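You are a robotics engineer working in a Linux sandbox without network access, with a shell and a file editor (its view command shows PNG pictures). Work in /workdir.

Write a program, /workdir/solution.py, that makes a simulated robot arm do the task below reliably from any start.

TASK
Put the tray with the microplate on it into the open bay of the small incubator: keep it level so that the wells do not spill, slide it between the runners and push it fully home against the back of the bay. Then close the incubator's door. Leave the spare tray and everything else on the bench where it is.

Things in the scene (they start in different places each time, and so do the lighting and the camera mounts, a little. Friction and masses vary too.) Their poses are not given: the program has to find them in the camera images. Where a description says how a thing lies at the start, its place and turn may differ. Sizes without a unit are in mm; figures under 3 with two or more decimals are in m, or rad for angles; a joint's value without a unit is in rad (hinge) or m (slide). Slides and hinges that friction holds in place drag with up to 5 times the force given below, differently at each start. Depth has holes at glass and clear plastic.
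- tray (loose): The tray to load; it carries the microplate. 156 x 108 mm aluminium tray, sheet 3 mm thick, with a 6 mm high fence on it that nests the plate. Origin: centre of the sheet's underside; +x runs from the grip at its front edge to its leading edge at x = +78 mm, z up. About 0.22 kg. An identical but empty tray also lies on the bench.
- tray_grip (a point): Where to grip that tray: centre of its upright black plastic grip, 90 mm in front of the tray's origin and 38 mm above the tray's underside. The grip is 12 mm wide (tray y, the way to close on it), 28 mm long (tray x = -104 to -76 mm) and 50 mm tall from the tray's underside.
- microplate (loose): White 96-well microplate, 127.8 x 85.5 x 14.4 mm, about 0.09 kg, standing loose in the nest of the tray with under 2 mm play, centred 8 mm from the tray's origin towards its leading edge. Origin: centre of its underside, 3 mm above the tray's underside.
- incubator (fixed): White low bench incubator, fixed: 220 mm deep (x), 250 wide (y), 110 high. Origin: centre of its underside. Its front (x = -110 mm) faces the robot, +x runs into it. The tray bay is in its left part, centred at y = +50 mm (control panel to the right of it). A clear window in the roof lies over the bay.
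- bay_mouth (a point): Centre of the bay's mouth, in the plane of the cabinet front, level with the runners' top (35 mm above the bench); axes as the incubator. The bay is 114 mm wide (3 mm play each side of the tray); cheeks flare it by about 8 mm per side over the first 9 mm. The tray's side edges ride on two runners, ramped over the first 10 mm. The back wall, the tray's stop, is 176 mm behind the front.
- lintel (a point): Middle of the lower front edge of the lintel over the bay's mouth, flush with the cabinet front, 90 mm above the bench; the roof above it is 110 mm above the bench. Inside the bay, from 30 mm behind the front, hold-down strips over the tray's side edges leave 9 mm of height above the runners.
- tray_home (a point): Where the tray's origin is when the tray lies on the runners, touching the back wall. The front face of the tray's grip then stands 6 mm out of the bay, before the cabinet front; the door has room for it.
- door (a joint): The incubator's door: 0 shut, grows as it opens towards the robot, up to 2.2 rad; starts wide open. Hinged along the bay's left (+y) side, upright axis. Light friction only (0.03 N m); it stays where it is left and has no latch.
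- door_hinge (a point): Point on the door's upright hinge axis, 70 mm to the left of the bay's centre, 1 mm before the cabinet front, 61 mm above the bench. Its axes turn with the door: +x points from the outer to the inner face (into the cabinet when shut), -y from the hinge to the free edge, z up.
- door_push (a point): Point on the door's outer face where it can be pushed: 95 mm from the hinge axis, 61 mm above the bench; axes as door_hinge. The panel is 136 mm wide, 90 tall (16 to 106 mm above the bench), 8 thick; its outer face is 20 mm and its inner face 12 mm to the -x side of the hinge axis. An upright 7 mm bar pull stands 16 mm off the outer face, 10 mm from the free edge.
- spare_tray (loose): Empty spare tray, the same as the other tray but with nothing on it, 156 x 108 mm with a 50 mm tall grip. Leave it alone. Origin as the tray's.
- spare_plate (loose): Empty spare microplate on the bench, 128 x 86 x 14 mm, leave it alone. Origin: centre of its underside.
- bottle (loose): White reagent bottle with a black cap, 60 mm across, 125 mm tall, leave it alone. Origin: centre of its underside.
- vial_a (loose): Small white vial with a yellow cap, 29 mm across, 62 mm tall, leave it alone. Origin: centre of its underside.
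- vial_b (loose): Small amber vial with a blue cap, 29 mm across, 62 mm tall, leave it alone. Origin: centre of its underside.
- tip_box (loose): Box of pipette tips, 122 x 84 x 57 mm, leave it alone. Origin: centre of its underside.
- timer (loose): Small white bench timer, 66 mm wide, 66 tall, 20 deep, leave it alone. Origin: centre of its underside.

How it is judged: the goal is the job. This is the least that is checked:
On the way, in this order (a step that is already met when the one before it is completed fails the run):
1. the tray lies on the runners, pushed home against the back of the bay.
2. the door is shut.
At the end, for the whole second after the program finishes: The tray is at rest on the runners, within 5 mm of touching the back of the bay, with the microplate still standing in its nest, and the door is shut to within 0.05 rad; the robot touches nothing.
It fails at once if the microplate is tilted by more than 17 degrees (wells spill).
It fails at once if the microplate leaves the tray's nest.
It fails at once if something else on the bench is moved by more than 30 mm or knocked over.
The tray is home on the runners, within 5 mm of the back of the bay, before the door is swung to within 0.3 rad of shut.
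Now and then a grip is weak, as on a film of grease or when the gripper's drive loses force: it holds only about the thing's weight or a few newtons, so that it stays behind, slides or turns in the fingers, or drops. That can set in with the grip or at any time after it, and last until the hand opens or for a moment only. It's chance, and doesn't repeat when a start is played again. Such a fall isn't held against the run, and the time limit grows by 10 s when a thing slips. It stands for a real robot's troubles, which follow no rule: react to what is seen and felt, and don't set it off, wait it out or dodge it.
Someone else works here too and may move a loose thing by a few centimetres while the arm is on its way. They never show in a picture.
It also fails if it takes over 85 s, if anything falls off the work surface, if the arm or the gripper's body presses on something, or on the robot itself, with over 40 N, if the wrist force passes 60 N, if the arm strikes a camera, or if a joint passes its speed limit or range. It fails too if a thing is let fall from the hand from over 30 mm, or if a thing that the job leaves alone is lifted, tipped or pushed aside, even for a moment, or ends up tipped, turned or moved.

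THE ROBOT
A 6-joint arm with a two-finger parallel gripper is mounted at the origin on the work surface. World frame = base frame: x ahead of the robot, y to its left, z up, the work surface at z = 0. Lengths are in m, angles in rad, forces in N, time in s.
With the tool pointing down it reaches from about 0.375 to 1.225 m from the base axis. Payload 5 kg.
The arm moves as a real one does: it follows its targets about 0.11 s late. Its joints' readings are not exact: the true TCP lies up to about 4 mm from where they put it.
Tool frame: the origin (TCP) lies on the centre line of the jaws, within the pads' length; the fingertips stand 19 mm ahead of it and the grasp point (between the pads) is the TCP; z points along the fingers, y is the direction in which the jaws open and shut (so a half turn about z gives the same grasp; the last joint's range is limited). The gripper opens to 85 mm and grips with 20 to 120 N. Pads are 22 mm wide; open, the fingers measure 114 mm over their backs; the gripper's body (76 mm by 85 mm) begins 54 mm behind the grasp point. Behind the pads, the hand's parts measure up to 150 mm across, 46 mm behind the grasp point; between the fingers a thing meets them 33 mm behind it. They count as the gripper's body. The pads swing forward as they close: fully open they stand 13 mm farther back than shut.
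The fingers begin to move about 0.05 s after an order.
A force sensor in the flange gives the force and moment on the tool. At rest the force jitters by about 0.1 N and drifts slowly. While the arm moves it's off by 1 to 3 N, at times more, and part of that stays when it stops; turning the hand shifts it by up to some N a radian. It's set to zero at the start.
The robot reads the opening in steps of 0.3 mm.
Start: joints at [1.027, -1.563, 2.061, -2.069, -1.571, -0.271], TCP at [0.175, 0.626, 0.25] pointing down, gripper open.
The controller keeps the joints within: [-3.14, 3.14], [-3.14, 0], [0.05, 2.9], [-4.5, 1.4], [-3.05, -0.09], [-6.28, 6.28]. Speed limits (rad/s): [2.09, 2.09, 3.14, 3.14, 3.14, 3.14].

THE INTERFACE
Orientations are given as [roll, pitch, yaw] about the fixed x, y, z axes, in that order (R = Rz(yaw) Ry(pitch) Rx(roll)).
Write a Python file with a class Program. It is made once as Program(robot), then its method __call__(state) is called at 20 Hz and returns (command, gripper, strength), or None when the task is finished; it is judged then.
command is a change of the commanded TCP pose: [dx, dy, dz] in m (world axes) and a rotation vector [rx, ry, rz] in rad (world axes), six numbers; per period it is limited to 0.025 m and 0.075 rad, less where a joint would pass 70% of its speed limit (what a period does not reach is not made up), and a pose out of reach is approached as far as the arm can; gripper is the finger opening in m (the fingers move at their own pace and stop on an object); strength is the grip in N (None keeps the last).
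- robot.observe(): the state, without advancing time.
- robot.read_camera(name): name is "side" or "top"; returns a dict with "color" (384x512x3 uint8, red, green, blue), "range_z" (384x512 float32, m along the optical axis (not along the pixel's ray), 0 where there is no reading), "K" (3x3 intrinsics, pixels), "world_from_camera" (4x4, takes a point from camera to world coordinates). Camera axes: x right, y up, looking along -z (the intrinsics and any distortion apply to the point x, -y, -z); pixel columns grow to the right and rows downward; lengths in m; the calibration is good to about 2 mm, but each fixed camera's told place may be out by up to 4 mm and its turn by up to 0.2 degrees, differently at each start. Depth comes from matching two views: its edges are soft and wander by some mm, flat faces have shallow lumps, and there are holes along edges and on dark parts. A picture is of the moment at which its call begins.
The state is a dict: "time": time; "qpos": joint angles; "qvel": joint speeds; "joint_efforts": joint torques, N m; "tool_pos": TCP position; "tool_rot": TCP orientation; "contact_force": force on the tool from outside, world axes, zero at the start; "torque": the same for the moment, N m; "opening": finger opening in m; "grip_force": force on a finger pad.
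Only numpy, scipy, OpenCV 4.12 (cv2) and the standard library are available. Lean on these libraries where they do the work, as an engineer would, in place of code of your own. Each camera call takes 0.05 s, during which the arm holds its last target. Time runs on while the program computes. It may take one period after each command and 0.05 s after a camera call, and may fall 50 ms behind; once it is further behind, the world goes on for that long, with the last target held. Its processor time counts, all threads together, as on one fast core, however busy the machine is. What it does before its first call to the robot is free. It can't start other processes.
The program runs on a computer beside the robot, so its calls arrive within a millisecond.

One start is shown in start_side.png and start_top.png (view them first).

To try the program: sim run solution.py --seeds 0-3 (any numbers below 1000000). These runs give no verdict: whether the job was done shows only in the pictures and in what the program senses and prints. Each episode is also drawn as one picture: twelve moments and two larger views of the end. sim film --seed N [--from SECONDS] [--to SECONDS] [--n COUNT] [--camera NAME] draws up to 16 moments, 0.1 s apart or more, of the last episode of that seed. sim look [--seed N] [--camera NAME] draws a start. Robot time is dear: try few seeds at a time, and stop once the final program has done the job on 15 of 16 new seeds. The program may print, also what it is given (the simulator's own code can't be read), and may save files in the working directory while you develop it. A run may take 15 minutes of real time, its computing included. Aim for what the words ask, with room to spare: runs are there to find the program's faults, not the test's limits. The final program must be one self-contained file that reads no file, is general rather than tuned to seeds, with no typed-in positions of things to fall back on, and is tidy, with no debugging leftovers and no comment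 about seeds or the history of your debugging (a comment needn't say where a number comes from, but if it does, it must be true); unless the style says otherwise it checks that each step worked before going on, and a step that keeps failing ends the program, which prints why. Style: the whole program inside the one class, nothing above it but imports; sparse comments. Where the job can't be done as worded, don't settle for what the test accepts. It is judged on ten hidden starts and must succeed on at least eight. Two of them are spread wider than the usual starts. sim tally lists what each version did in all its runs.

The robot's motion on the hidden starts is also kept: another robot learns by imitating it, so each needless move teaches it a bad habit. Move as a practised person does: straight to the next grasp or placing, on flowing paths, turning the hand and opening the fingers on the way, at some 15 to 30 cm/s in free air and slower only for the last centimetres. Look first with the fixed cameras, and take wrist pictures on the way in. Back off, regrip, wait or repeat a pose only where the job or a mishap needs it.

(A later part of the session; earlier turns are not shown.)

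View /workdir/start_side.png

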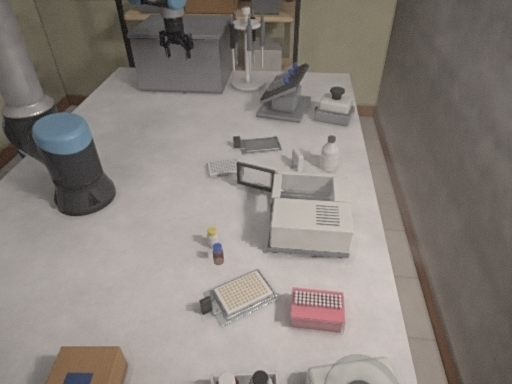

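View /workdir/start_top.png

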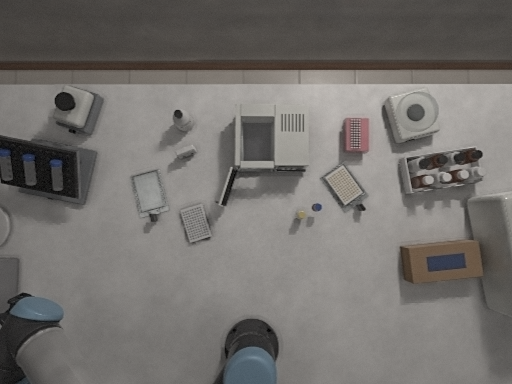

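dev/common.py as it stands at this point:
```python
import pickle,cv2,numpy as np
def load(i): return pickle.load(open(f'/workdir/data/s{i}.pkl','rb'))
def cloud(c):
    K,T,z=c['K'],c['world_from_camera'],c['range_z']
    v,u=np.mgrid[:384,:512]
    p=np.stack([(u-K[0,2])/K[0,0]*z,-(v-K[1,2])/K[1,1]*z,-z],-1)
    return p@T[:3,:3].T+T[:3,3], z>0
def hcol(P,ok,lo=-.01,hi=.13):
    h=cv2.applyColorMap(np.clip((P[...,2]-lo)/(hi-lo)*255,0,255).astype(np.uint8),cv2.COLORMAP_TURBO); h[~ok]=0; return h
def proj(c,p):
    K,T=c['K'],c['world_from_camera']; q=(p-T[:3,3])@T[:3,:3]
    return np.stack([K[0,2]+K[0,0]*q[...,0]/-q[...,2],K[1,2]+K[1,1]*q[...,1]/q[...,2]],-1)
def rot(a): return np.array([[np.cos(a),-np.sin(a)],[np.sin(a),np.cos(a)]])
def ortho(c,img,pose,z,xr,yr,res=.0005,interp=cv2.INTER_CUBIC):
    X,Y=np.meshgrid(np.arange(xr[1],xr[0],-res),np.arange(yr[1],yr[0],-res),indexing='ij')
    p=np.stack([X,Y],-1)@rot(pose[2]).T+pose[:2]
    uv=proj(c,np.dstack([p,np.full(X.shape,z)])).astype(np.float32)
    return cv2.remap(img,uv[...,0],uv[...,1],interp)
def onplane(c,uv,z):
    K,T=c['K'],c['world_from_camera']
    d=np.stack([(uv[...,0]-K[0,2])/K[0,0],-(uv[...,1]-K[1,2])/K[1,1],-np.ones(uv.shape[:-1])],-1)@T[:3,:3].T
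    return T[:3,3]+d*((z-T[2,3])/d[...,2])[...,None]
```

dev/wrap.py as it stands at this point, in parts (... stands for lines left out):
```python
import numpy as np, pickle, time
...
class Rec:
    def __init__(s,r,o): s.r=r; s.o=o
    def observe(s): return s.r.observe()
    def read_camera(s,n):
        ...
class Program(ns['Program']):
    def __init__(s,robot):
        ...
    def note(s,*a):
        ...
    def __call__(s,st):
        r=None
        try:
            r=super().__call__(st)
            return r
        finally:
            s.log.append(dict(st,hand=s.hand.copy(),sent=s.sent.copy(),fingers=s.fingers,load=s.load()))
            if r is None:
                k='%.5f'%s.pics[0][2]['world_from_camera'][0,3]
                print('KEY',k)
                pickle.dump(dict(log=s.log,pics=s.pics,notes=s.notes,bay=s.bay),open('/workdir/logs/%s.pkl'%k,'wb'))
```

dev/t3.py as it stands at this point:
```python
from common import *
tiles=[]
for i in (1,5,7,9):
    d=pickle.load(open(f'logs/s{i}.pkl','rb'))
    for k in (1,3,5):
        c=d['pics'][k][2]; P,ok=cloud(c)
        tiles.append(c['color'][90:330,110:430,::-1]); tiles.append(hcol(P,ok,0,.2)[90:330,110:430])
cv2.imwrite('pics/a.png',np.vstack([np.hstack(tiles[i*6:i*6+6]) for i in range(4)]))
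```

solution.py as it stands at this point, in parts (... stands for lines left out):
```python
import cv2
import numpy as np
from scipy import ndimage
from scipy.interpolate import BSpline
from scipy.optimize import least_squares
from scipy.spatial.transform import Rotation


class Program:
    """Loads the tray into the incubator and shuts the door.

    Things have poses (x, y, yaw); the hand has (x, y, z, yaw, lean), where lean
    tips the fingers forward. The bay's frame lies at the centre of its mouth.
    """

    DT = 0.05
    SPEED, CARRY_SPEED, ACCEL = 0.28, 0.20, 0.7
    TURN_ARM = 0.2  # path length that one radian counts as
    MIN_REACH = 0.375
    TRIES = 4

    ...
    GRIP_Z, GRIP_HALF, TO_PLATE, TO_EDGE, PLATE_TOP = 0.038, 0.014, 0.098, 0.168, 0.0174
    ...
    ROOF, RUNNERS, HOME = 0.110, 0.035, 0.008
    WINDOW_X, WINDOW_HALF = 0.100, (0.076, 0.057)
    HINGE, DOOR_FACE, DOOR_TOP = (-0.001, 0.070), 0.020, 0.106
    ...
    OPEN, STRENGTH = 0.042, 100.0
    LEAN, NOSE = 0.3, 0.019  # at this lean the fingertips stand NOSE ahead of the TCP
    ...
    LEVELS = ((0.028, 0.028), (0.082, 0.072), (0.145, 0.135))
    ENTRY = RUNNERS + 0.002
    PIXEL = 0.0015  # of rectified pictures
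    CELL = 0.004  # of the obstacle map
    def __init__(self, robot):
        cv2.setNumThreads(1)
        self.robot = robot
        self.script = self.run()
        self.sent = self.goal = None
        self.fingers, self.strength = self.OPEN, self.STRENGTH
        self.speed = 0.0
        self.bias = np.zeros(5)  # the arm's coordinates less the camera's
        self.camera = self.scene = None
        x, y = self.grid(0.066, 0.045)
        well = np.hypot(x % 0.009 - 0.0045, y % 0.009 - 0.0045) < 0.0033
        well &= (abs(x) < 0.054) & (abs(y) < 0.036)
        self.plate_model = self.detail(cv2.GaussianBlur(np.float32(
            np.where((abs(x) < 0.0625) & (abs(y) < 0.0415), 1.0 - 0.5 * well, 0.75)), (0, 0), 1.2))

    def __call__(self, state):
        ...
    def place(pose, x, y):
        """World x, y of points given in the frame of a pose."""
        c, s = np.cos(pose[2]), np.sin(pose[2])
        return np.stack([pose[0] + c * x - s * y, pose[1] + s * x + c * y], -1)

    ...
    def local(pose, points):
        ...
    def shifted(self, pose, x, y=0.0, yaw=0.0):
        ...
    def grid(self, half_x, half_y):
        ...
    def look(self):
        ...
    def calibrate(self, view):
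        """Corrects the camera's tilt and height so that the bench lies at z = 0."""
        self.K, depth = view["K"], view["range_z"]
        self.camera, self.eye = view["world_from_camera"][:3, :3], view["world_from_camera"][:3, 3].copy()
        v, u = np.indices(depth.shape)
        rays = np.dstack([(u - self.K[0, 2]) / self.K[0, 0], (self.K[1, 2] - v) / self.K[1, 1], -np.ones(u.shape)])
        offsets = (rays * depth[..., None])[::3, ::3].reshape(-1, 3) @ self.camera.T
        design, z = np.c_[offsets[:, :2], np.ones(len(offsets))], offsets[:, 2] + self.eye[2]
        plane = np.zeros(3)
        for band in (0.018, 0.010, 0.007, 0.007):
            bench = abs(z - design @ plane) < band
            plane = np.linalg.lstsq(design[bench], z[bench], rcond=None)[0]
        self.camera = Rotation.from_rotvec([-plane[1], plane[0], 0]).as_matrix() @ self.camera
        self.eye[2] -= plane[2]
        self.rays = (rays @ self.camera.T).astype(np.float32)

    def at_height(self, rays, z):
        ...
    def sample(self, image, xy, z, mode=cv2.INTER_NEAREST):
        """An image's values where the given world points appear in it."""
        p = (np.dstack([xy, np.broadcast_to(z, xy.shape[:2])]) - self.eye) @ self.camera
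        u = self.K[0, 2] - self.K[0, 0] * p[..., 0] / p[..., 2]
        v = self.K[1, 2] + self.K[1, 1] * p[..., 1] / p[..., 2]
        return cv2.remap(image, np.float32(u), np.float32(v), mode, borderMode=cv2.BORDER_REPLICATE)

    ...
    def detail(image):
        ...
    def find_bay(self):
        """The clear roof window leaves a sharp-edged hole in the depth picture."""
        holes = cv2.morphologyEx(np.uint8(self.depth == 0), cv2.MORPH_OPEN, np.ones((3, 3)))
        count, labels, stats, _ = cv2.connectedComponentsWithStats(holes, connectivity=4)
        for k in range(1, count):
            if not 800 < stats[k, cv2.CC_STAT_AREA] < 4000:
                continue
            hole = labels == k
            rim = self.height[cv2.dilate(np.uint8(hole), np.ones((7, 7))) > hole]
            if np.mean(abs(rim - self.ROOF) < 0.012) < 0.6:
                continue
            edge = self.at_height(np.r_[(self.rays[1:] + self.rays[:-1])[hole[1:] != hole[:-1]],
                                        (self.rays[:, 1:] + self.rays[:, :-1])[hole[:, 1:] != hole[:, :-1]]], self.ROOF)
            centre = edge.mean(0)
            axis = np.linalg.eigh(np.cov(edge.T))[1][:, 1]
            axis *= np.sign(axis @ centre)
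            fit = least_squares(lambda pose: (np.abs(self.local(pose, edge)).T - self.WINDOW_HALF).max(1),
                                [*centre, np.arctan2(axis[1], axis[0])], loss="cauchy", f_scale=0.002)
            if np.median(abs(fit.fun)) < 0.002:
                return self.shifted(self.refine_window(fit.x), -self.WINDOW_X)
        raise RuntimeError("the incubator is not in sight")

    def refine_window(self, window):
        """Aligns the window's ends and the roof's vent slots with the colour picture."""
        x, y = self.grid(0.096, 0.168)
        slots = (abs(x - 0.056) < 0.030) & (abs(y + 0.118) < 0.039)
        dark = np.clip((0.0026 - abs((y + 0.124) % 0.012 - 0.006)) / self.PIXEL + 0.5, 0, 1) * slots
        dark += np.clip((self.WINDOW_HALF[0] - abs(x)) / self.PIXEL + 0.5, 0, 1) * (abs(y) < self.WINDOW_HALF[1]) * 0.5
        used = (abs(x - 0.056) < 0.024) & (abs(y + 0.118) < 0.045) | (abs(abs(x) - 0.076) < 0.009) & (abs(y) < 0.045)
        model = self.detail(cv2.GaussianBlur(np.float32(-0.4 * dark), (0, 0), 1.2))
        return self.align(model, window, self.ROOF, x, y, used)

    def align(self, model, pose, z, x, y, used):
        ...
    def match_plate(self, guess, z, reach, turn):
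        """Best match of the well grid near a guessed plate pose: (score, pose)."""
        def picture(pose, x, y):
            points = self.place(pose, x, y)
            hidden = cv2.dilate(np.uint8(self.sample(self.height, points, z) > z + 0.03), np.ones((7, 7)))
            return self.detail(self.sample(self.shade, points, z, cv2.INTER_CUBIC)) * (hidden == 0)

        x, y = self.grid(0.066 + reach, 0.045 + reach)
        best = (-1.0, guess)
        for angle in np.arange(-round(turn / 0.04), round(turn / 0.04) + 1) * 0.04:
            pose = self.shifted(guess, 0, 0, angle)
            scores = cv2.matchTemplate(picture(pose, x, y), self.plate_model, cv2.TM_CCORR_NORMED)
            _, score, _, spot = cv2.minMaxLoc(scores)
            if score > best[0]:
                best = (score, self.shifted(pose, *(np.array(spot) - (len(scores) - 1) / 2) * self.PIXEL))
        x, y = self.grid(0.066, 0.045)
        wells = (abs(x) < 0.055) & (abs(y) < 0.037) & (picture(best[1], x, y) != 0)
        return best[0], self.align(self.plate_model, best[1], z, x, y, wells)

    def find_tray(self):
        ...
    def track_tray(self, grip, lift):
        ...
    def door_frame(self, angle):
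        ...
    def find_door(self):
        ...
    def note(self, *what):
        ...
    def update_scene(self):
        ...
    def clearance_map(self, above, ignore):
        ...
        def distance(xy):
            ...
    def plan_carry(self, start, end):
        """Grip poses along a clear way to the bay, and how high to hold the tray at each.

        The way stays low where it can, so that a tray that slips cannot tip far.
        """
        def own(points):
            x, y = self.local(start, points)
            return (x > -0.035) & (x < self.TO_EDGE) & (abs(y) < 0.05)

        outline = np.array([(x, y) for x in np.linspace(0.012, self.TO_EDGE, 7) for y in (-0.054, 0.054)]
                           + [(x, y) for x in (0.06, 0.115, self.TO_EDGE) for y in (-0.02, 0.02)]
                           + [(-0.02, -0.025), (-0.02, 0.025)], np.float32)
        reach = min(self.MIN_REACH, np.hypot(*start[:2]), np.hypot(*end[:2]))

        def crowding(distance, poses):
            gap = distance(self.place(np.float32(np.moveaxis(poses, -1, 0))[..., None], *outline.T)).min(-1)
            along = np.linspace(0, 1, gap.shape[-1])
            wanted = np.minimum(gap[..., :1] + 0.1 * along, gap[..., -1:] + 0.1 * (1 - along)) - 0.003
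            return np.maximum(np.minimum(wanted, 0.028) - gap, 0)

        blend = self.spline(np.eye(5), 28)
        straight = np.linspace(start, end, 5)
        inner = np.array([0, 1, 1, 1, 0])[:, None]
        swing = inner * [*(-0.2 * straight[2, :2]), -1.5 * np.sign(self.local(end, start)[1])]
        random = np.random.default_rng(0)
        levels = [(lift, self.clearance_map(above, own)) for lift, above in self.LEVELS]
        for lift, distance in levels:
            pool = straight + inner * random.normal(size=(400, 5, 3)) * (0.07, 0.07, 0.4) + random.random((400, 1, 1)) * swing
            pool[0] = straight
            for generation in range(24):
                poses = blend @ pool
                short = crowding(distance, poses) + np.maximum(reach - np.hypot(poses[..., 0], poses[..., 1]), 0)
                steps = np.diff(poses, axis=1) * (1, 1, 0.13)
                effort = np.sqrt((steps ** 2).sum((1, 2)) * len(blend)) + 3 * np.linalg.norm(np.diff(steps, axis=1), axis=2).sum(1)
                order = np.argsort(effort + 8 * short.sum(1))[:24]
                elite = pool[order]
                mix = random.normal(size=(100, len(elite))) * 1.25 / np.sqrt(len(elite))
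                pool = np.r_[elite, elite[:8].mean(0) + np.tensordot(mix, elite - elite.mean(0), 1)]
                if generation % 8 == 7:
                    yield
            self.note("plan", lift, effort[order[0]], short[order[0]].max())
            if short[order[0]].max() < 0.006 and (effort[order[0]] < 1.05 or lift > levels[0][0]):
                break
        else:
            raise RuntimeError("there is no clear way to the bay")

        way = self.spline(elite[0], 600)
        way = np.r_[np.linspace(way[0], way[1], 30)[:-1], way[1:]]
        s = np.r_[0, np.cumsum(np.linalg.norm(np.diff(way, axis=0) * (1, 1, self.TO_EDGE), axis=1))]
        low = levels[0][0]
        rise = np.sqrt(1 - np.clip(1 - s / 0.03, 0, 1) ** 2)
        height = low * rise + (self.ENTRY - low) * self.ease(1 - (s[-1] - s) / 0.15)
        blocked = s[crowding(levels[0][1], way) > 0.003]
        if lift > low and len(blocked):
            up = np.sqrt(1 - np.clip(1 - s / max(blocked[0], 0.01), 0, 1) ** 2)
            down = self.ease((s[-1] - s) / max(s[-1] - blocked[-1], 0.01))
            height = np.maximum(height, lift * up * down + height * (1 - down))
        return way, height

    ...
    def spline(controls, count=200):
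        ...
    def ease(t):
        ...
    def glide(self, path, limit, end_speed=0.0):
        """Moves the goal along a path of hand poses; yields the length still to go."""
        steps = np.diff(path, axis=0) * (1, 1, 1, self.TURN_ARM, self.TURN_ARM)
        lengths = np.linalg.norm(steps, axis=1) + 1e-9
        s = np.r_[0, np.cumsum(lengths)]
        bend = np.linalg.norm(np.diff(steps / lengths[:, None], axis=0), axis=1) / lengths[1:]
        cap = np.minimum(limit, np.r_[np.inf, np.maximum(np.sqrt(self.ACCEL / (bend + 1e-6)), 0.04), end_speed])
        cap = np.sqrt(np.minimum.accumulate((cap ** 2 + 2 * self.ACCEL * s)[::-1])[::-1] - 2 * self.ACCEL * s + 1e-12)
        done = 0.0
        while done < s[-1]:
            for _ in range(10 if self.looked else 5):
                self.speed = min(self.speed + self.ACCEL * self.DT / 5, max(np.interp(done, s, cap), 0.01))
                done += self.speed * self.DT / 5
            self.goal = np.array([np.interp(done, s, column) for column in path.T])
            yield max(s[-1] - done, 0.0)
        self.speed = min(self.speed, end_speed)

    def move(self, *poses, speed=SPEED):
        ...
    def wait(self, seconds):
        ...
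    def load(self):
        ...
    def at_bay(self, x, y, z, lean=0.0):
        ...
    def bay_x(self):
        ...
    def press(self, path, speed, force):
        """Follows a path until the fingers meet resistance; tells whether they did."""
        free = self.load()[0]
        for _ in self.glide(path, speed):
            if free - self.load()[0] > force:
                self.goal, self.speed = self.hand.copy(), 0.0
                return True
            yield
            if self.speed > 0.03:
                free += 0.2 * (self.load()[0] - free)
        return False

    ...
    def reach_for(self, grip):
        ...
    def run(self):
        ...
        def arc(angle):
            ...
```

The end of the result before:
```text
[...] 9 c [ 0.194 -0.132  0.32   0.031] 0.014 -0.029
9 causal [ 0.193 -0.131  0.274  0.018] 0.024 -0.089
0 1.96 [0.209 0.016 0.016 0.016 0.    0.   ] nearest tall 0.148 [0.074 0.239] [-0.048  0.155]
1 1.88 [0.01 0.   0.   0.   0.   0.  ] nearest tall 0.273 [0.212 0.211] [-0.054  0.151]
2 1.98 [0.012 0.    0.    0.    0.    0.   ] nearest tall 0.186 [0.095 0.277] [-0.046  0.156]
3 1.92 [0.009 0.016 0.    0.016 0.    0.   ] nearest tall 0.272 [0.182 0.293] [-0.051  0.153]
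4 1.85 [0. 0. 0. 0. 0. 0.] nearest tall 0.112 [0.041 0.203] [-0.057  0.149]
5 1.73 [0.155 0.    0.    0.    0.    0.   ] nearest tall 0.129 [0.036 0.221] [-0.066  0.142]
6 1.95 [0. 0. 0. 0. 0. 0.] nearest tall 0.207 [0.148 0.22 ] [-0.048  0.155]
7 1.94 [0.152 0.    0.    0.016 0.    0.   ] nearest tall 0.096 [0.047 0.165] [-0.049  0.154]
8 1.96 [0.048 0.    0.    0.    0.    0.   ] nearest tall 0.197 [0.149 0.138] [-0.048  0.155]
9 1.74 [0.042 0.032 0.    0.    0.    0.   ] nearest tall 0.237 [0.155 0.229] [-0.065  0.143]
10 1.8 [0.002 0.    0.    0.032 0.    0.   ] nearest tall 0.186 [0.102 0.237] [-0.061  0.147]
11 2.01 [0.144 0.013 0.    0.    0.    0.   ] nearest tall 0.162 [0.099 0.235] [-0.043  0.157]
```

```bash
cd /workdir; cat > solution.py <<'E'
import cv2
import numpy as np
from scipy import ndimage
from scipy.interpolate import BSpline
from scipy.optimize import least_squares
from scipy.spatial.transform import Rotation


class Program:
    """Loads the tray into the incubator and shuts the door.

    The bay (centre of its mouth) and the tray (centre of its grip) have poses (x, y, yaw).
    The hand has (x, y, z, yaw, lean), where lean tips the fingers forward.
    Steps are generators that yield once per control period.
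    """

    DT = 0.05
    SPEED, CARRY_SPEED, TOUCH_SPEED, ACCEL = 0.28, 0.24, 0.012, 0.7
    TURN_ARM = 0.2  # path length that one radian counts as
    MIN_REACH = 0.375
    TRIES = 4

    # Tray, from its grip
    GRIP_Z, GRIP_HALF, TO_PLATE, TO_EDGE, PLATE_TOP = 0.038, 0.014, 0.098, 0.168, 0.0174
    TRAY_MOMENT = 0.25
    # Incubator, in the bay's frame
    ROOF, RUNNERS, HOME = 0.110, 0.035, 0.008
    WINDOW_X, WINDOW_HALF = 0.100, (0.076, 0.057)
    HINGE, DOOR_FACE, DOOR_TOP = (-0.001, 0.070), 0.020, 0.106
    # Hand
    OPEN, STRENGTH = 0.042, 100.0
    LEAN, NOSE = 0.3, 0.016  # at this lean the fingertips stand NOSE ahead of the TCP
    LEVER, SWAY = 0.2, 0.325  # wrist moment per N on the fingers, and per m/s^2 when carrying

    # Carrying heights of the tray, each with the height of the things it has to go around
    LEVELS = ((0.028, 0.028), (0.082, 0.072), (0.145, 0.135))
    ENTRY_X, ENTRY_Z = -TO_EDGE - 0.025, RUNNERS + 0.002
    RELEASE_X = -0.047  # as far as the upright hand goes with room to spare at the lintel

    PIXEL = 0.0015  # of rectified pictures
    CELL = 0.004  # of the obstacle map

    def __init__(self, robot):
        cv2.setNumThreads(1)
        self.robot = robot
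        self.script = self.run()
        self.sent = self.goal = self.camera = self.scene = None
        self.fingers, self.strength = self.OPEN, self.STRENGTH
        self.speed = 0.0
        self.recent = []
        self.bias = np.zeros(5)  # the arm's coordinates less the camera's
        x, y = self.grid(0.066, 0.045)
        wells = (np.hypot(x % 0.009 - 0.0045, y % 0.009 - 0.0045) < 0.0033) & (abs(x) < 0.054) & (abs(y) < 0.036)
        plate = np.where((abs(x) < 0.0625) & (abs(y) < 0.0415), 1.0 - 0.5 * wells, 0.75)
        self.plate_model = self.detail(cv2.GaussianBlur(np.float32(plate), (0, 0), 1.2))

    def __call__(self, state):
        self.sense(state)
        try:
            next(self.script)
        except StopIteration:
            return None
        except RuntimeError as why:
            print("Stopped:", why)
            return None
        step = self.goal - self.sent
        step /= max(1.0, np.linalg.norm(step[:3]) / 0.0245, np.linalg.norm(step[3:]) / 0.073)
        before, after = (Rotation.from_euler("xyz", [np.pi, -p[4], p[3]]) for p in (self.sent, self.sent + step))
        self.sent = self.sent + step
        return np.r_[step[:3], (after * before.inv()).as_rotvec()], self.fingers, self.strength

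    # ---- Geometry

    @staticmethod
    def place(pose, x, y):
        """World x, y of points given in the frame of a pose."""
        c, s = np.cos(pose[2]), np.sin(pose[2])
        return np.stack([pose[0] + c * x - s * y, pose[1] + s * x + c * y], -1)

    @staticmethod
    def local(pose, points):
        c, s = np.cos(pose[2]), np.sin(pose[2])
        x, y = points[..., 0] - pose[0], points[..., 1] - pose[1]
        return c * x + s * y, c * y - s * x

    @staticmethod
    def flat(hand):
        return hand[[0, 1, 3]]

    @staticmethod
    def spline(controls, count=200):
        degree = min(3, len(controls) - 1)
        knots = np.r_[np.zeros(degree), np.linspace(0, 1, len(controls) - degree + 1), np.ones(degree)]
        return BSpline(knots, np.array(controls, float), degree)(np.linspace(0, 1, count))

    def shifted(self, pose, x, y=0.0, yaw=0.0):
        return np.r_[self.place(pose, x, y), pose[2] + yaw]

    def grid(self, half_x, half_y):
        nx, ny = round(half_x / self.PIXEL), round(half_y / self.PIXEL)
        return np.meshgrid(np.arange(-nx, nx + 1) * self.PIXEL, np.arange(-ny, ny + 1) * self.PIXEL)

    def door_frame(self, angle):
        return (*self.place(self.bay, *self.HINGE), self.bay[2] - angle)

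    def at_bay(self, x, y, z, lean=0.0):
        return np.r_[self.place(self.bay, x, y), z, self.bay[2], lean] + self.bias

    def bay_x(self, hand):
        return self.local(self.bay, hand - self.bias)[0]

    # ---- Feeling

    def sense(self, state):
        self.state, self.looked = state, False
        axes = Rotation.from_euler("xyz", state["tool_rot"]).as_matrix()
        self.hand = np.r_[state["tool_pos"], np.arctan2(axes[1, 0], axes[0, 0]), np.arcsin(axes[2, 0])]
        # Force and moment along the hand's heading: ahead, left, up
        self.load = Rotation.from_euler("z", -self.hand[3]).apply([state["contact_force"], state["torque"]]).ravel()
        self.recent = self.recent[-2:] + [(state["time"], self.hand, self.load)]
        if self.sent is None:
            self.sent, self.goal = self.hand.copy(), self.hand.copy()

    def weight_moment(self):
        """The nose-down moment one period ago, without the share due to acceleration."""
        times, hands, loads = map(np.array, zip(*self.recent))
        speeds = np.diff(self.local(self.flat(hands[1]), hands)[0]) / np.diff(times)
        return loads[1, 4] - self.SWAY * 2 * (speeds[1] - speeds[0]) / (times[2] - times[0])

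    def holding(self):
        return 0.007 < self.state["opening"] < 0.016

    # ---- Seeing

    def look(self):
        view, self.looked = self.robot.read_camera("top"), True
        if self.camera is None:
            self.calibrate(view)
        self.depth = view["range_z"]
        self.height = np.float32(np.where(self.depth > 0, self.eye[2] + self.rays[..., 2] * self.depth, np.nan))
        self.shade = np.log(np.float32(view["color"][..., 1:]) @ np.float32([0.4, 0.6]) + 10)

    def calibrate(self, view):
        """Corrects the camera's tilt and height so that the bench lies at z = 0."""
        self.K, depth = view["K"], view["range_z"]
        self.camera, self.eye = view["world_from_camera"][:3, :3], view["world_from_camera"][:3, 3].copy()
        v, u = np.indices(depth.shape)
        rays = np.dstack([(u - self.K[0, 2]) / self.K[0, 0], (self.K[1, 2] - v) / self.K[1, 1], -np.ones(u.shape)])
        offsets = (rays * depth[..., None])[::3, ::3].reshape(-1, 3) @ self.camera.T
        design, z = np.c_[offsets[:, :2], np.ones(len(offsets))], offsets[:, 2] + self.eye[2]
        plane = np.zeros(3)
        for band in (0.018, 0.010, 0.007, 0.007):
            bench = abs(z - design @ plane) < band
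            plane = np.linalg.lstsq(design[bench], z[bench], rcond=None)[0]
        self.camera = Rotation.from_rotvec([-plane[1], plane[0], 0]).as_matrix() @ self.camera
        self.eye[2] -= plane[2]
        self.rays = np.float32(rays @ self.camera.T)

    def at_height(self, rays, z):
        return self.eye[:2] + rays[..., :2] * ((z - self.eye[2]) / rays[..., 2])[..., None]

    def sample(self, image, xy, z, mode=cv2.INTER_NEAREST):
        """An image's values where the given world points appear in it."""
        p = (np.dstack([xy, np.broadcast_to(z, xy.shape[:2])]) - self.eye) @ self.camera
        u = self.K[0, 2] - self.K[0, 0] * p[..., 0] / p[..., 2]
        v = self.K[1, 2] + self.K[1, 1] * p[..., 1] / p[..., 2]
        return cv2.remap(image, np.float32(u), np.float32(v), mode, borderMode=cv2.BORDER_REPLICATE)

    @staticmethod
    def detail(image):
        return np.clip(image - cv2.GaussianBlur(image, (0, 0), 2.5), -0.12, 0.12)

    def align(self, model, picture, used, pose):
        """Refines the pose at which a picture was rectified so that it fits a model."""
        try:
            stop = (cv2.TERM_CRITERIA_COUNT | cv2.TERM_CRITERIA_EPS, 12, 1e-4)
            _, warp = cv2.findTransformECC(
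                model, picture, np.eye(2, 3, dtype=np.float32), cv2.MOTION_EUCLIDEAN, stop, np.uint8(used), 1)
        except cv2.error:
            return pose
        middle = (np.array(model.shape[::-1]) - 1) / 2
        shift = (warp @ np.r_[middle, 1] - middle) * self.PIXEL
        return self.shifted(pose, *shift, np.arctan2(warp[1, 0], warp[0, 0])) if np.hypot(*shift) < 0.004 else pose

    def find_bay(self):
        """The clear roof window leaves a sharp-edged hole in the depth picture."""
        holes = cv2.morphologyEx(np.uint8(self.depth == 0), cv2.MORPH_OPEN, np.ones((3, 3)))
        count, labels, stats, _ = cv2.connectedComponentsWithStats(holes, connectivity=4)
        for k in range(1, count):
            if not 800 < stats[k, cv2.CC_STAT_AREA] < 4000:
                continue
            hole = labels == k
            rim = self.height[cv2.dilate(np.uint8(hole), np.ones((7, 7))) > hole]
            if np.mean(abs(rim - self.ROOF) < 0.012) < 0.6:
                continue
            edge = self.at_height(np.r_[(self.rays[1:] + self.rays[:-1])[hole[1:] != hole[:-1]],
                                        (self.rays[:, 1:] + self.rays[:, :-1])[hole[:, 1:] != hole[:, :-1]]], self.ROOF)
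            centre = edge.mean(0)
            axis = np.linalg.eigh(np.cov(edge.T))[1][:, 1]
            axis *= np.sign(axis @ centre)
            fit = least_squares(lambda pose: (np.abs(self.local(pose, edge)).T - self.WINDOW_HALF).max(1),
                                [*centre, np.arctan2(axis[1], axis[0])], loss="cauchy", f_scale=0.002)
            if np.median(abs(fit.fun)) < 0.002:
                return self.shifted(self.refine_window(fit.x), -self.WINDOW_X)
        return None

    def refine_window(self, window):
        """Aligns the window's ends and the roof's vent slots with the colour picture."""
        x, y = self.grid(0.096, 0.168)
        vent = (abs(x - 0.056) < 0.030) & (abs(y + 0.118) < 0.039)
        slots = np.clip((0.0026 - abs((y + 0.124) % 0.012 - 0.006)) / self.PIXEL + 0.5, 0, 1) * vent
        pane = np.clip((self.WINDOW_HALF[0] - abs(x)) / self.PIXEL + 0.5, 0, 1) * (abs(y) < self.WINDOW_HALF[1])
        model = self.detail(cv2.GaussianBlur(np.float32(-0.4 * slots - 0.2 * pane), (0, 0), 1.2))
        picture = self.detail(self.sample(self.shade, self.place(window, x, y), self.ROOF, cv2.INTER_CUBIC))
        used = (abs(x - 0.056) < 0.024) & (abs(y + 0.118) < 0.045)
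        used |= (abs(abs(x) - self.WINDOW_HALF[0]) < 0.009) & (abs(y) < 0.045)
        return self.align(model, picture, used, window)

    def find_door(self):
        """The angle at which the door's top edge shows best in the depth picture."""
        angles = np.arange(-0.06, 2.4, 0.01)
        top = self.place(self.door_frame(angles[:, None]), -0.014, -np.linspace(0.05, 0.13, 25))
        error = abs(self.sample(self.height, top, self.DOOR_TOP) - self.DOOR_TOP)
        fit = ndimage.gaussian_filter1d(np.nan_to_num(np.clip(1 - error / 0.05, 0, 1), nan=0.4).mean(1), 4)
        return angles[fit.argmax()] if fit.max() > 0.45 else None

    def match_plate(self, guess, z, reach, turn):
        """Best match of the well grid near a guessed plate pose: (score, pose)."""
        def picture(pose, x, y):
            points = self.place(pose, x, y)
            hidden = cv2.dilate(np.uint8(self.sample(self.height, points, z) > z + 0.03), np.ones((7, 7)))
            return self.detail(self.sample(self.shade, points, z, cv2.INTER_CUBIC)) * (hidden == 0)

        x, y = self.grid(0.066 + reach, 0.045 + reach)
        best, plate = -1.0, guess
        for angle in np.arange(-round(turn / 0.04), round(turn / 0.04) + 1) * 0.04:
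            pose = self.shifted(guess, 0, 0, angle)
            scores = cv2.matchTemplate(picture(pose, x, y), self.plate_model, cv2.TM_CCORR_NORMED)
            _, score, _, spot = cv2.minMaxLoc(scores)
            if score > best:
                best, plate = score, self.shifted(pose, *(np.array(spot) - (len(scores) - 1) / 2) * self.PIXEL)
        x, y = self.grid(0.066, 0.045)
        close_up = picture(plate, x, y)
        return best, self.align(self.plate_model, close_up, (abs(x) < 0.055) & (abs(y) < 0.037) & (close_up != 0), plate)

    def find_tray(self):
        """Of the microplates in sight, takes the one with a dark upright grip at its end."""
        level = cv2.blur(np.nan_to_num(self.height), (5, 5))
        texture = cv2.blur(np.minimum(abs(self.shade - cv2.blur(self.shade, (3, 3))), 0.06), (7, 7))
        low = cv2.morphologyEx(np.uint8((level > 0.009) & (level < 0.05) & (texture > 0.015)), cv2.MORPH_OPEN, np.ones((11, 11)))
        count, labels, stats, _ = cv2.connectedComponentsWithStats(low)
        best, tray = 0.0, None
        for k in range(1, count):
            if not 400 < stats[k, cv2.CC_STAT_AREA] < 2500:
                continue
            z = np.median(level[labels == k])
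            z = z if z > self.PLATE_TOP + 0.004 else self.PLATE_TOP
            points = self.at_height(self.rays[labels == k], z)
            axis = np.linalg.eigh(np.cov(points.T))[1][:, 1]
            score, plate = self.match_plate(np.r_[points.mean(0), np.arctan2(axis[1], axis[0])], z, 0.018, 0.24)
            for flip in (0, np.pi):
                grip = self.shifted(self.shifted(plate, 0, 0, flip), -self.TO_PLATE)
                grip[2] = (grip[2] + np.pi) % (2 * np.pi) - np.pi
                top = self.place(grip, *self.grid(0.010, 0.003))
                contrast = np.median(self.shade[labels == k]) - np.median(self.sample(self.shade, top, 0.045))
                rise = np.median(np.nan_to_num(self.sample(self.height, top, 0.045), nan=0.045))
                if score > 0.35 and contrast > 0.4 and 0.015 < rise < 0.07 and score * contrast > best:
                    best, tray = score * contrast, grip
        return tray

    def track_tray(self, tray, lift, reach=0.012, turn=0.0):
        """The tray's pose in the latest picture, or None if its plate isn't seen near there."""
        guess = self.shifted(tray, self.TO_PLATE)
        score, plate = self.match_plate(guess, self.PLATE_TOP + lift, reach, 0.0)
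        unmoved = score > 0.35 and np.hypot(*(plate - guess)[:2]) < 0.002
        if turn and score < 0.55 and not unmoved:
            score, plate = self.match_plate(guess, self.PLATE_TOP + lift, reach, turn)
        return self.shifted(plate, -self.TO_PLATE) if unmoved or score > 0.42 else None

    def plate_slope(self, tray, lift):
        """From depth, the tray's lift under the plate and its nose-up pitch; None if hidden."""
        x, y = self.grid(0.052, 0.03)
        z = self.sample(self.height, self.place(tray, x + self.TO_PLATE, y), self.PLATE_TOP + lift) - self.PLATE_TOP
        seen = z < lift + 0.04
        if seen.mean() < 0.4:
            return None
        seen &= abs(z - np.polyval(np.polyfit(x[seen], z[seen], 1), x)) < 0.012
        return np.polyfit(x[seen], z[seen], 1)[::-1] if seen.mean() > 0.3 else None

    def grasp_pose(self, tray):
        """Where the hand takes the tray, which after a slip may lie propped on something."""
        lift, pitch = 0.0, 0.0
        slope = self.plate_slope(tray, 0.01)
        if slope is not None and slope[0] > 0.005:
            seen = self.track_tray(tray, slope[0])
            tray = tray if seen is None else seen
            lift = max(slope[0] - slope[1] * self.TO_PLATE, 0.0)
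            lift *= lift > 0.005
            pitch = np.arctan((slope[0] - lift) / self.TO_PLATE)
        return np.r_[self.place(tray, -(self.GRIP_Z - self.PLATE_TOP) * pitch, 0), self.GRIP_Z + lift, tray[2], pitch]

    def update_scene(self, tray):
        """Keeps the height last seen in each pixel, leaving out the arm and the tray."""
        height = cv2.medianBlur(np.nan_to_num(self.height), 3)
        _, labels = cv2.connectedComponents(cv2.dilate(np.uint8(height > 0.025), np.ones((5, 5))))
        x, y = self.local(tray, self.at_height(self.rays, 0.03))
        height[(x > -0.035) & (x < self.TO_EDGE) & (abs(y) < 0.054) & (height < 0.06)] = 0.0
        if self.scene is None:
            self.scene = height * (cv2.dilate(np.uint8(height > 0.2), np.ones((13, 13))) == 0)
        else:
            self.scene = np.where(np.isin(labels, np.unique(labels[height > 0.2])), self.scene, height)

    # ---- Planning

    def distance_to(self, above):
        """A function giving the distance from world points to things taller than a height."""
        tall = self.scene > above
        free = np.ones((round(2.0 / self.CELL),) * 2, np.uint8)
        cells = np.int32(np.round((self.at_height(self.rays[tall], self.scene[tall]) + 1.0) / self.CELL))
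        free[tuple(np.clip(cells, 0, len(free) - 1).T)] = 0
        field = cv2.distanceTransform(free, cv2.DIST_L2, 5) * self.CELL

        def distance(xy):
            at = np.float32((xy.reshape(-1, xy.shape[-2], 2) + 1.0) / self.CELL)
            return cv2.remap(field, at[..., 1], at[..., 0], cv2.INTER_LINEAR).reshape(xy.shape[:-1])
        return distance

    def crowding(self, distance, poses):
        """By how much the tray lacks clearance at each pose of a way."""
        x = np.r_[np.repeat(np.linspace(0.012, self.TO_EDGE, 7), 2), np.repeat([0.06, 0.115, self.TO_EDGE, -0.02], 2)]
        y = np.r_[[-0.054, 0.054] * 7, [-0.02, 0.02] * 4]
        gap = distance(self.place(np.moveaxis(poses, -1, 0)[..., None], x, y)).min(-1)
        along = np.linspace(0, 1, gap.shape[-1])
        wanted = np.minimum(gap[..., :1] + 0.1 * along, gap[..., -1:] + 0.1 * (1 - along)) - 0.003
        return np.maximum(np.minimum(wanted, 0.028) - gap, 0)

    def search_way(self, start, end, distance):
        """Cross-entropy search for a short, smooth, clear way: (poses, effort), or None."""
        reach = min(self.MIN_REACH, np.hypot(*start[:2]), np.hypot(*end[:2]))
        blend = self.spline(np.eye(5), 28)
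        straight = np.linspace(start, end, 5)
        inner = np.array([0, 1, 1, 1, 0])[:, None]
        swing = [*(-0.2 * straight[2, :2]), -1.5 * np.sign(self.local(end, start)[1])]
        random = np.random.default_rng(0)
        pool = straight + inner * (random.normal(size=(400, 5, 3)) * (0.07, 0.07, 0.4) + random.random((400, 1, 1)) * swing)
        pool[0] = straight
        for generation in range(28):
            poses = blend @ pool
            short = self.crowding(distance, poses) + np.maximum(reach - np.hypot(poses[..., 0], poses[..., 1]), 0)
            steps = np.diff(poses, axis=1) * (1, 1, 0.13)
            effort = np.sqrt((steps ** 2).sum((1, 2)) * len(blend)) + 3 * np.linalg.norm(np.diff(steps, axis=1), axis=2).sum(1)
            order = np.argsort(effort + 8 * short.sum(1))[:24]
            elite = pool[order]
            mix = random.normal(size=(100, len(elite))) * 1.25 / np.sqrt(len(elite))
            pool = np.r_[elite, elite[:8].mean(0) + np.tensordot(mix, elite - elite.mean(0), 1)]
            if generation % 8 == 7:
                yield
        return (self.spline(elite[0], 400), effort[order[0]]) if short[order[0]].max() < 0.007 else None

    def plan_carry(self, grasp):
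        """Hand path to the bay's mouth. It stays low where it can, so a tray that slips cannot tip far."""
        low, above = self.LEVELS[0]
        ground = self.distance_to(above)
        for lift, above in self.LEVELS:
            found = yield from self.search_way(self.flat(grasp), self.shifted(self.bay, self.ENTRY_X), self.distance_to(above))
            if found and (lift > low or found[1] < 1.05):
                break
        else:
            raise RuntimeError("there is no clear way to the bay")

        def rise(t):
            return np.sqrt(1 - np.clip(1 - t, 0, 1) ** 2)

        def ease(t):
            return (1 - np.cos(np.pi * np.clip(t, 0, 1))) / 2

        way = np.r_[found[0][0] + np.linspace(0, 1, 30)[:, None] ** 2 * (found[0][4] - found[0][0]), found[0][5:]]
        s = np.r_[0, np.cumsum(np.linalg.norm(np.diff(way, axis=0) * (1, 1, self.TO_EDGE), axis=1) + 1e-9)]
        floor = np.clip(grasp[2] - self.GRIP_Z + self.TO_EDGE * grasp[4], low, self.ENTRY_Z)
        height = floor + (self.ENTRY_Z - floor) * ease(1 - (s[-1] - s) / 0.15)
        lifted = rise(s / min(0.03, s[-1]))
        blocked = s[self.crowding(ground, way) > 0]
        if lift > low and len(blocked):
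            height += (lift - height) * ease((s[-1] - s) / max(s[-1] - blocked[-1], 0.01))
            lifted = rise(s / max(blocked[0], 0.01))
        z = grasp[2] + (height + self.GRIP_Z - grasp[2]) * lifted
        return np.c_[way[:, :2], z, way[:, 2], grasp[4] * (1 - lifted)]

    # ---- Moving

    def glide(self, path, limit, end_speed=0.0):
        """Moves the goal along a path of hand poses; yields the length still to go."""
        steps = np.diff(path, axis=0) * (1, 1, 1, self.TURN_ARM, self.TURN_ARM)
        lengths = np.linalg.norm(steps, axis=1) + 1e-9
        s = np.r_[0, np.cumsum(lengths)]
        bend = np.linalg.norm(np.diff(steps / lengths[:, None], axis=0), axis=1) / lengths[1:]
        cap = np.minimum(limit, np.r_[np.inf, np.maximum(np.sqrt(self.ACCEL / (bend + 1e-6)), 0.04), end_speed])
        cap = np.sqrt(np.minimum.accumulate((cap ** 2 + 2 * self.ACCEL * s)[::-1])[::-1] - 2 * self.ACCEL * s + 1e-12)
        done = 0.0
        while done < s[-1]:
            # A picture takes a period of its own, which is made up here.
            for _ in range(10 if self.looked else 5):
                self.speed = min(self.speed + self.ACCEL * self.DT / 5, max(np.interp(done, s, cap), 0.01))
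                done += self.speed * self.DT / 5
            self.goal = np.array([np.interp(done, s, column) for column in path.T])
            yield max(s[-1] - done, 0.0)
        self.speed = min(self.speed, end_speed)

    def move(self, *poses, speed=SPEED, end_speed=0.0):
        yield from self.glide(self.spline([self.goal, *poses]), speed, end_speed)

    def halt(self):
        self.goal, self.speed = self.hand.copy(), 0.0

    def wait(self, seconds, until=lambda: False):
        for _ in range(round(seconds / self.DT)):
            if until():
                return
            yield

    def press(self, path, limit, force):
        """Follows a path until the fingers meet resistance; tells whether they did."""
        free = self.load
        for _ in self.glide(path, limit):
            change = self.load - free
            if np.hypot(change[3], change[4]) > force * self.LEVER or change[2] > force + 4:
                self.halt()
                return True
            if self.speed > 2 * self.TOUCH_SPEED:
                free = free + 0.25 * change
            yield
        return False

    def raised(self, pose, z):
        return np.r_[pose[:2], z, pose[3:]]

    # ---- Taking the tray

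    def approach_path(self, grasp):
        start = self.goal
        offset = np.hypot(*(grasp - start)[:2])
        above = self.raised(grasp, grasp[2] + 0.045)
        if offset < 0.012 and abs(grasp[3] - start[3]) < 0.3:
            return self.spline([start, self.raised(grasp, min(start[2], above[2])), grasp])
        top = 0.17 if offset > 0.07 else max(start[2], above[2] + 0.015)
        over = self.raised(grasp, top)
        controls = [start]
        if start[2] < top - 0.01:
            controls += [self.raised(start, top - 0.015), self.raised(start, top)]
        if offset > 0.15:
            middle = (controls[-1] + over) / 2
            middle[:2] *= max(1.0, min(0.5, np.hypot(*grasp[:2])) / np.hypot(*middle[:2]))
            controls += [middle, over + (middle - over) * min(0.5, 0.18 / offset)]
        return self.spline([*controls, over, (over + above) / 2, above, grasp])

    def reach_for(self, grasp):
        """Brings the open fingers around the grip, following the tray if it has been moved."""
        self.fingers = self.OPEN
        for _ in range(2 * self.TRIES):
            path = self.approach_path(grasp)
            due = [gap for gap in (0.20, 0.07) if np.linalg.norm((self.hand - grasp)[:3]) > gap]
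            moved = None
            for _ in self.glide(path, np.interp(path[:, 2] - grasp[2], [0.015, 0.10], [0.09, self.SPEED])):
                yield
                if due and np.linalg.norm((self.hand - grasp)[:3]) < due[0]:
                    due.pop(0)
                    moved = self.check_tray(grasp)
                    if moved is not None:
                        break
            if moved is None:
                yield from self.wait(0.1)
                moved = self.check_tray(grasp)
            if moved is None:
                return grasp
            if self.hand[2] < grasp[2] + 0.09:
                self.halt()
            grasp = moved
        raise RuntimeError("the tray does not stay in one place")

    def check_tray(self, grasp):
        """Looks at the tray; gives a new grasp if it no longer lies as it did."""
        self.look()
        lift = grasp[2] - self.GRIP_Z + self.TO_PLATE * grasp[4]
        tray = self.track_tray(self.flat(grasp), lift, 0.06, 0.32)
        if tray is None:
            return None
        moved = self.grasp_pose(tray)
        if np.hypot(*(moved - grasp)[:2]) < 0.004 and abs(moved[3] - grasp[3]) < 0.05:
            return None
        self.update_scene(tray)
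        return moved

    def carry(self, grasp):
        """Grips the tray and brings it before the bay; false if the grip misses or slips."""
        self.moment = self.load[4] + self.TRAY_MOMENT
        self.fingers, self.strength = 0.0, self.STRENGTH
        yield
        self.update_scene(self.flat(grasp))
        yield
        path = yield from self.plan_carry(grasp)
        yield from self.wait(0.4, lambda: self.state["opening"] < 0.012)
        if not self.holding():
            return False
        self.doubts = 0
        for _ in self.glide(path, self.CARRY_SPEED):
            if self.hand[2] > grasp[2] + 0.004 and self.slipping():
                return False
            yield
        return True

    def slipping(self):
        """A tray that turns in the fingers or leaves them stops loading the wrist."""
        change = self.weight_moment() - self.moment
        if change > -0.13:
            self.moment += 0.15 * min(change, 0.1)
            self.doubts = 0
        else:
            self.doubts += 1
        return self.doubts >= 2 or not self.holding()

    def set_down(self, grasp_z):
        """After a mishap, lets the tray's grip end down gently, opens and finds a new grasp."""
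        self.halt()
        self.strength = 20.0
        yield from self.wait(0.1)
        if self.holding():
            path = np.linspace(self.goal, self.raised(self.goal, min(grasp_z, self.GRIP_Z)), 30)
            free = self.load[2]
            for _ in self.glide(path, np.interp(path[:, 2] - self.GRIP_Z, [0.016, 0.03], [0.03, 0.12])):
                if self.load[2] - free > 7:
                    self.halt()
                    break
                yield
            yield from self.wait(0.15)
        in_fingers = self.holding()
        self.fingers = self.OPEN
        yield from self.wait(0.3)
        self.look()
        slope = self.plate_slope(self.flat(self.hand), 0.02)
        tray = self.track_tray(self.flat(self.hand), 0.0 if slope is None else max(slope[0], 0.0), 0.06, 0.32)
        if tray is None and in_fingers:
            return self.goal
        if tray is None:
            aside = self.shifted((0, 0, 0.7 if self.hand[1] < 0.1 else -0.7), *self.hand[:2])
            yield from self.move(self.raised(self.goal, 0.15), self.raised(self.goal, 0.22), np.r_[aside[:2], 0.24, self.goal[3], 0])
            yield from self.wait(0.15)
            self.look()
            tray = self.find_tray()
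        if tray is None:
            raise RuntimeError("the tray was dropped and cannot be found")
        return self.grasp_pose(tray)

    # ---- Loading the bay

    def line_up(self):
        """Measures where the held tray is, seen against the bay; false if it sags."""
        self.look()
        held, lift = self.flat(self.hand), self.hand[2] - self.GRIP_Z
        slope = self.plate_slope(held, lift)
        if slope is not None and slope[0] + 0.05 * slope[1] < lift - 0.008:
            return False
        tray = self.track_tray(held, lift, 0.024, 0.08)
        if tray is not None:
            # The plate has play in its nest, so its yaw is only partly trusted.
            turn = 0.6 * (held[2] - tray[2])
            tray = self.shifted(self.shifted(tray, self.TO_PLATE, 0, held[2] - tray[2] - turn), -self.TO_PLATE)
            self.bias[[0, 1, 3]] = held - tray
        return True

    def insert(self):
        """Slides the held tray in as far as the hand can go, giving way to the bay's guides."""
        z = self.GRIP_Z + self.ENTRY_Z
        for lower in (0.0, -0.002, 0.002):
            if not self.line_up():
                return False
            stations = (self.ENTRY_X + 0.008, self.ENTRY_X + 0.014, self.ENTRY_X + 0.02, self.RELEASE_X)
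            path = self.spline([self.goal, *(self.at_bay(x, 0, z - lower) for x in stations)])
            limit = np.interp(self.bay_x(path) + self.TO_EDGE, [0.04, 0.06], [0.05, 0.12])
            free, give = None, np.zeros(2)
            for _ in self.glide(path, limit):
                depth = self.bay_x(self.hand) + self.TO_EDGE
                if depth < 0 and self.slipping():
                    return False
                if not self.holding():
                    break
                free = self.load if free is None else free
                change = self.load - free
                if depth < -0.006:
                    free = free + 0.4 * change
                elif change[4] > 8 * self.LEVER or np.linalg.norm(change[:3]) > 14:
                    break
                else:
                    push = np.array([change[3] / self.LEVER, change[2]])
                    give += np.clip(1e-4 * (push - np.clip(push, (-1.5, -3.0), (1.5, 4.5))), -4e-4, 4e-4)
                self.goal[:3] += np.r_[self.place((0, 0, self.bay[2]), 0, give[0]), give[1]]
                yield
            else:
                return True
            self.halt()
            if depth > 0.105:
                return True
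            if not self.holding():
                return False
            yield from self.move(self.at_bay(self.ENTRY_X, 0, z), speed=0.08)
            yield from self.wait(0.1)
        raise RuntimeError("the tray jams in the bay's mouth")

    def push_home(self):
        """Lets go, and pushes the grip the rest of the way with closed, leaning fingertips."""
        def pusher(x):
            return self.at_bay(x - self.GRIP_HALF - self.NOSE, 0, self.GRIP_Z + self.RUNNERS - 0.001, self.LEAN)

        yield from self.wait(0.1)
        x = self.bay_x(self.goal) - 0.015
        for _ in range(self.TRIES):
            self.fingers = 0.03
            yield from self.wait(0.4, lambda: self.state["opening"] > 0.015)
            yield from self.move(pusher(x))
            self.fingers, self.strength = 0.0, 40.0
            yield from self.wait(0.4, lambda: self.state["opening"] < 0.007)
            if not self.holding():
                break
            x -= 0.02
        else:
            raise RuntimeError("the fingers do not come clear of the grip")

        touch = 0.015
        if not (yield from self.press(np.linspace(self.goal, pusher(self.HOME - 0.018), 40), 0.08, 8.0)):
            # With the fingertips on the grip, the plate shows just where they are.
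            touch = 0.005 if self.calibrate_pusher() else 0.018
        for attempt in range(self.TRIES):
            path = np.linspace(self.goal, pusher(self.HOME + 0.012), 120)
            left = self.bay_x(pusher(self.HOME)) - self.bay_x(path)
            stopped = yield from self.press(path, np.where(left > touch, 0.06, self.TOUCH_SPEED), 5.0 + 4 * attempt)
            stop_x = self.bay_x(self.hand) + self.NOSE + self.GRIP_HALF
            yield from self.move(pusher(stop_x - 0.004), end_speed=0.06)
            self.look()
            tray = self.track_tray(self.shifted(self.bay, self.HOME), self.RUNNERS)
            short = self.HOME - (stop_x if tray is None else self.local(self.bay, tray)[0])
            if stopped and short < 0.003:
                self.bias[:2] += self.place((0, 0, self.bay[2]), stop_x - self.HOME, 0)
                return
            touch = 0.1
        raise RuntimeError("the tray does not go fully home")

    def calibrate_pusher(self):
        self.look()
        x = self.bay_x(self.hand) + self.NOSE + self.GRIP_HALF
        tray = self.track_tray(self.shifted(self.bay, x), self.RUNNERS, 0.015)
        if tray is not None:
            self.bias[:2] += self.place((0, 0, self.bay[2]), x - self.local(self.bay, tray)[0], 0)
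        return tray is not None

    # ---- Shutting the door

    def shut_door(self, angle):
        def pusher(angle, radius, z=self.DOOR_TOP - 0.004):
            spot = self.place(self.door_frame(angle), -self.DOOR_FACE - self.NOSE, -radius)
            return np.r_[spot, z, self.bay[2], self.LEAN] + self.bias

        distance, over = self.distance_to(0.112 + 0.004), self.DOOR_TOP + 0.05
        for attempt in range(self.TRIES):
            radii = (0.09, 0.075, 0.06)
            room = distance(np.array([pusher(angle + 0.028 / r, r)[:2] for r in radii]))
            radius = radii[np.argmax(np.minimum(room, 0.06))]
            behind = angle + 0.028 / radius
            back = self.at_bay(min(self.bay_x(self.goal), -0.045), self.local(self.bay, self.goal - self.bias)[1], self.goal[2], self.LEAN)
            controls = [self.goal, back, self.raised(back, over), pusher(behind, radius, over), pusher(behind, radius, over - 0.03)]
            controls += [pusher(a, radius) for a in np.linspace(behind, -0.1, round(behind / 0.2) + 3)]
            path = self.spline(controls, 600)
            left = self.bay_x(pusher(0.0, radius)) - self.bay_x(path)
            closing = (self.local(self.bay, path - self.bias)[1] < self.HINGE[1] - radius / 2) & (np.arange(600) > 300)
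            limit = np.where(closing & (left < 0.005), self.TOUCH_SPEED, np.where(path[:, 2] < self.DOOR_TOP, 0.17, self.SPEED))
            stopped = yield from self.press(path, limit, 6.0 + 3 * attempt)
            gap = self.bay_x(pusher(0.0, radius)) - self.bay_x(self.hand)
            at = self.local(self.door_frame(0.0), self.hand - self.bias)
            reached = np.arctan2(-at[0], -at[1]) % (2 * np.pi) - np.arctan2(self.DOOR_FACE + self.NOSE, radius)
            yield from self.move(pusher(reached + 0.25, radius, self.goal[2]), pusher(reached + 0.4, radius, over))
            self.look()
            seen = self.find_door()
            if stopped and abs(gap) < 0.003 and abs(reached) < 0.1 and (seen is None or seen < 0.08):
                return
            angle = max(reached if seen is None else seen, 0.0)
        raise RuntimeError("the door does not shut")

    # ---- The job

    def run(self):
        for _ in range(self.TRIES):
            self.look()
            self.bay, tray = self.find_bay(), self.find_tray()
            door = None if self.bay is None else self.find_door()
            if tray is not None and door is not None:
                break
            yield
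        else:
            raise RuntimeError("the incubator, its door or the loaded tray is not in sight")
        self.update_scene(tray)
        self.looked = False
        grasp = self.grasp_pose(tray)
        for _ in range(self.TRIES):
            grasp = yield from self.reach_for(grasp)
            if (yield from self.carry(grasp)) and (yield from self.insert()):
                break
            grasp = yield from self.set_down(grasp[2])
        else:
            raise RuntimeError("the tray keeps slipping from the fingers")
        yield from self.push_home()
        yield from self.shut_door(door)
E
cat > dev/wrap.py <<'E'
import numpy as np, pickle, time, inspect, traceback
ns={}
exec(open('/workdir/solution.py').read(),ns)
np.set_printoptions(precision=4,suppress=True)
Base=ns['Program']
class Rec:
    def __init__(s,r,o): s.r=r; s.o=o
    def observe(s): return s.r.observe()
    def read_camera(s,n):
        v=s.r.read_camera(n); s.o.pics.append((s.o.state['time'],n,v)); return v
class Program(Base):
    def __init__(s,robot):
        s.pics=[];s.log=[];s.notes=[];s.phase=None
        super().__init__(Rec(robot,s))
    def note(s,*a,show=True):
        s.notes.append((s.state['time'],a))
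        if show: print('%.2f'%s.state['time'],*[np.round(x,4) if not isinstance(x,(str,bool,type(None))) else x for x in a])
    def match_plate(s,g,z,r,t):
        o=Base.match_plate(s,g,z,r,t); s.sc=o[0]; return o
    def track_tray(s,g,*a):
        o=Base.track_tray(s,g,*a)
        s.note('  track',inspect.currentframe().f_back.f_code.co_name,round(s.sc,2),None if o is None else np.round(np.r_[np.array(s.local(g,o))*1e3,(o[2]-g[2])*57.3],1)); return o
    def plate_slope(s,g,l):
        o=Base.plate_slope(s,g,l); s.note('  slope',round(l*1e3,1),None if o is None else np.round(o*[1e3,57.3],1),show=s.phase!='reach_for'); return o
    def find_door(s):
        o=Base.find_door(s); s.note('  door',o); return o
    def search_way(s,*a):
        o=yield from Base.search_way(s,*a); s.note('  way',o and o[1]); return o
    def press(s,*a):
        o=yield from Base.press(s,*a); s.note('  press',o,'x',s.bay_x(s.hand)*1e3); return o
    def tamper(s,r): return r
    def __call__(s,st):
        r=None
        try:
            r=super().__call__(st)
            return r and s.tamper(r)
        finally:
            s.log.append(dict(st,hand=s.hand.copy(),sent=s.sent.copy(),fingers=s.fingers,load=s.load,moment=getattr(s,'moment',0),wm=s.weight_moment() if len(s.recent)>2 else 0))
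            if r is None:
                k='%.5f'%s.pics[0][2]['world_from_camera'][0,3]
                print('KEY',k)
                pickle.dump(dict(log=s.log,pics=s.pics,notes=s.notes,bay=s.bay),open('/workdir/logs/%s.pkl'%k,'wb'))
def mk(n):
    def f(s,*a):
        s.phase=n; s.t0=s.state['time']; s.note('phase',n,*a)
        o=yield from getattr(Base,n)(s,*a)
        if o is False: s.note('FAILED',n,s.hand,s.state['opening'],s.state['grip_force'])
        return o
    setattr(Program,n,f)
for n in ('reach_for','carry','insert','set_down','push_home','shut_door'): mk(n)
E
cat > dev/t5.py <<'E'
import sys,time; sys.path.insert(0,'/workdir')
from common import *
from solution import Program
np.set_printoptions(precision=4,suppress=True)
class R:
    def __init__(s,v): s.v=v
    def read_camera(s,n): return s.v
def done(G):
    try:
        while 1: next(G)
    except StopIteration as e: return e.value
for i in range(12):
    p=Program(R(load(i)['top'][0])); t0=time.process_time(); p.look(); p.bay=p.find_bay(); g=p.find_tray(); p.update_scene(g); G=p.grasp_pose(g); t1=time.process_time()
    path=done(p.plan_carry(G)); print(i,G,p.plate_slope(g,.01),path[:,2].max().round(3),round(t1-t0,2),round(time.process_time()-t1,2),p.scene.max())
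for i in (0,1,5,7,9):
    d=pickle.load(open(f'logs/s{i}.pkl','rb')); r=R(d['pics'][0][2]); p=Program(r); p.look(); p.bay=p.find_bay(); g=p.find_tray(); p.update_scene(g); r.v=d['pics'][3][2]; p.look(); t0=time.process_time(); p.update_scene(g); t1=time.process_time()
    path=done(p.plan_carry(p.grasp_pose(g))); print(i,path[:,2].max().round(3),t1-t0,np.linalg.norm(np.diff(path[:,:3],axis=0),axis=1).sum(), (p.scene[(p.scene>.1)&(p.scene<.12)]>.116).sum())
E
OMP_NUM_THREADS=1 OPENBLAS_NUM_THREADS=1 python3 dev/t5.py
```

```text
0 [0.5249 0.3231 0.038  0.0754 0.    ] [-0.0003 -0.0072] 0.075 0.19 0.09 0.18860199
1 [ 0.4878  0.2675  0.038  -0.0372  0.    ] [-0.0002 -0.009 ] 0.075 0.13 0.1 0.19613174
2 [ 0.4389  0.366   0.038  -0.6494  0.    ] [-0.0008 -0.0046] 0.075 0.11 0.09 0.19896442
3 [ 0.4344  0.287   0.038  -0.2377  0.    ] [-0.0003 -0.0256] 0.075 0.15 0.1 0.17970464
4 [ 0.5024  0.2801  0.038  -0.1757  0.    ] [-0.0002  0.0146] 0.075 0.14 0.09 0.18480481
5 [ 0.4128 -0.3353  0.038  -0.4774  0.    ] [-0.0005  0.0103] 0.12 0.14 0.2 0.19878522
6 [ 0.3871 -0.2857  0.038  -0.1227  0.    ] [ 0.0002 -0.0244] 0.12 0.14 0.19 0.19334252
7 [0.3412 0.3477 0.038  0.346  0.    ] [0.0002 0.0045] 0.075 0.15 0.1 0.17757341
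8 [ 0.433  -0.4178  0.038  -0.1969  0.    ] [ 0.0006 -0.0359] 0.12 0.12 0.19 0.19899984
9 [ 0.3986 -0.4419  0.038   0.2124  0.    ] [ 0.0004 -0.0171] 0.12 0.12 0.18 0.1980302
10 [0.4113 0.3931 0.038  0.1959 0.    ] [-0.0012  0.0023] 0.075 0.14 0.11 0.19915575
11 [ 0.4679 -0.3442  0.038  -0.5545  0.    ] [ 0.0007 -0.016 ] 0.12 0.13 0.19 0.1858035
0 0.075 0.009680814999999399 0.46820320538417365 229
1 0.075 0.008735484000000682 0.5078630363217318 256
5 0.12 0.011312635000000348 0.4824508738425549 242
7 0.075 0.015428316000000386 0.34177903863396913 139
9 0.12 0.012780836000000129 0.44564298641063593 212
```

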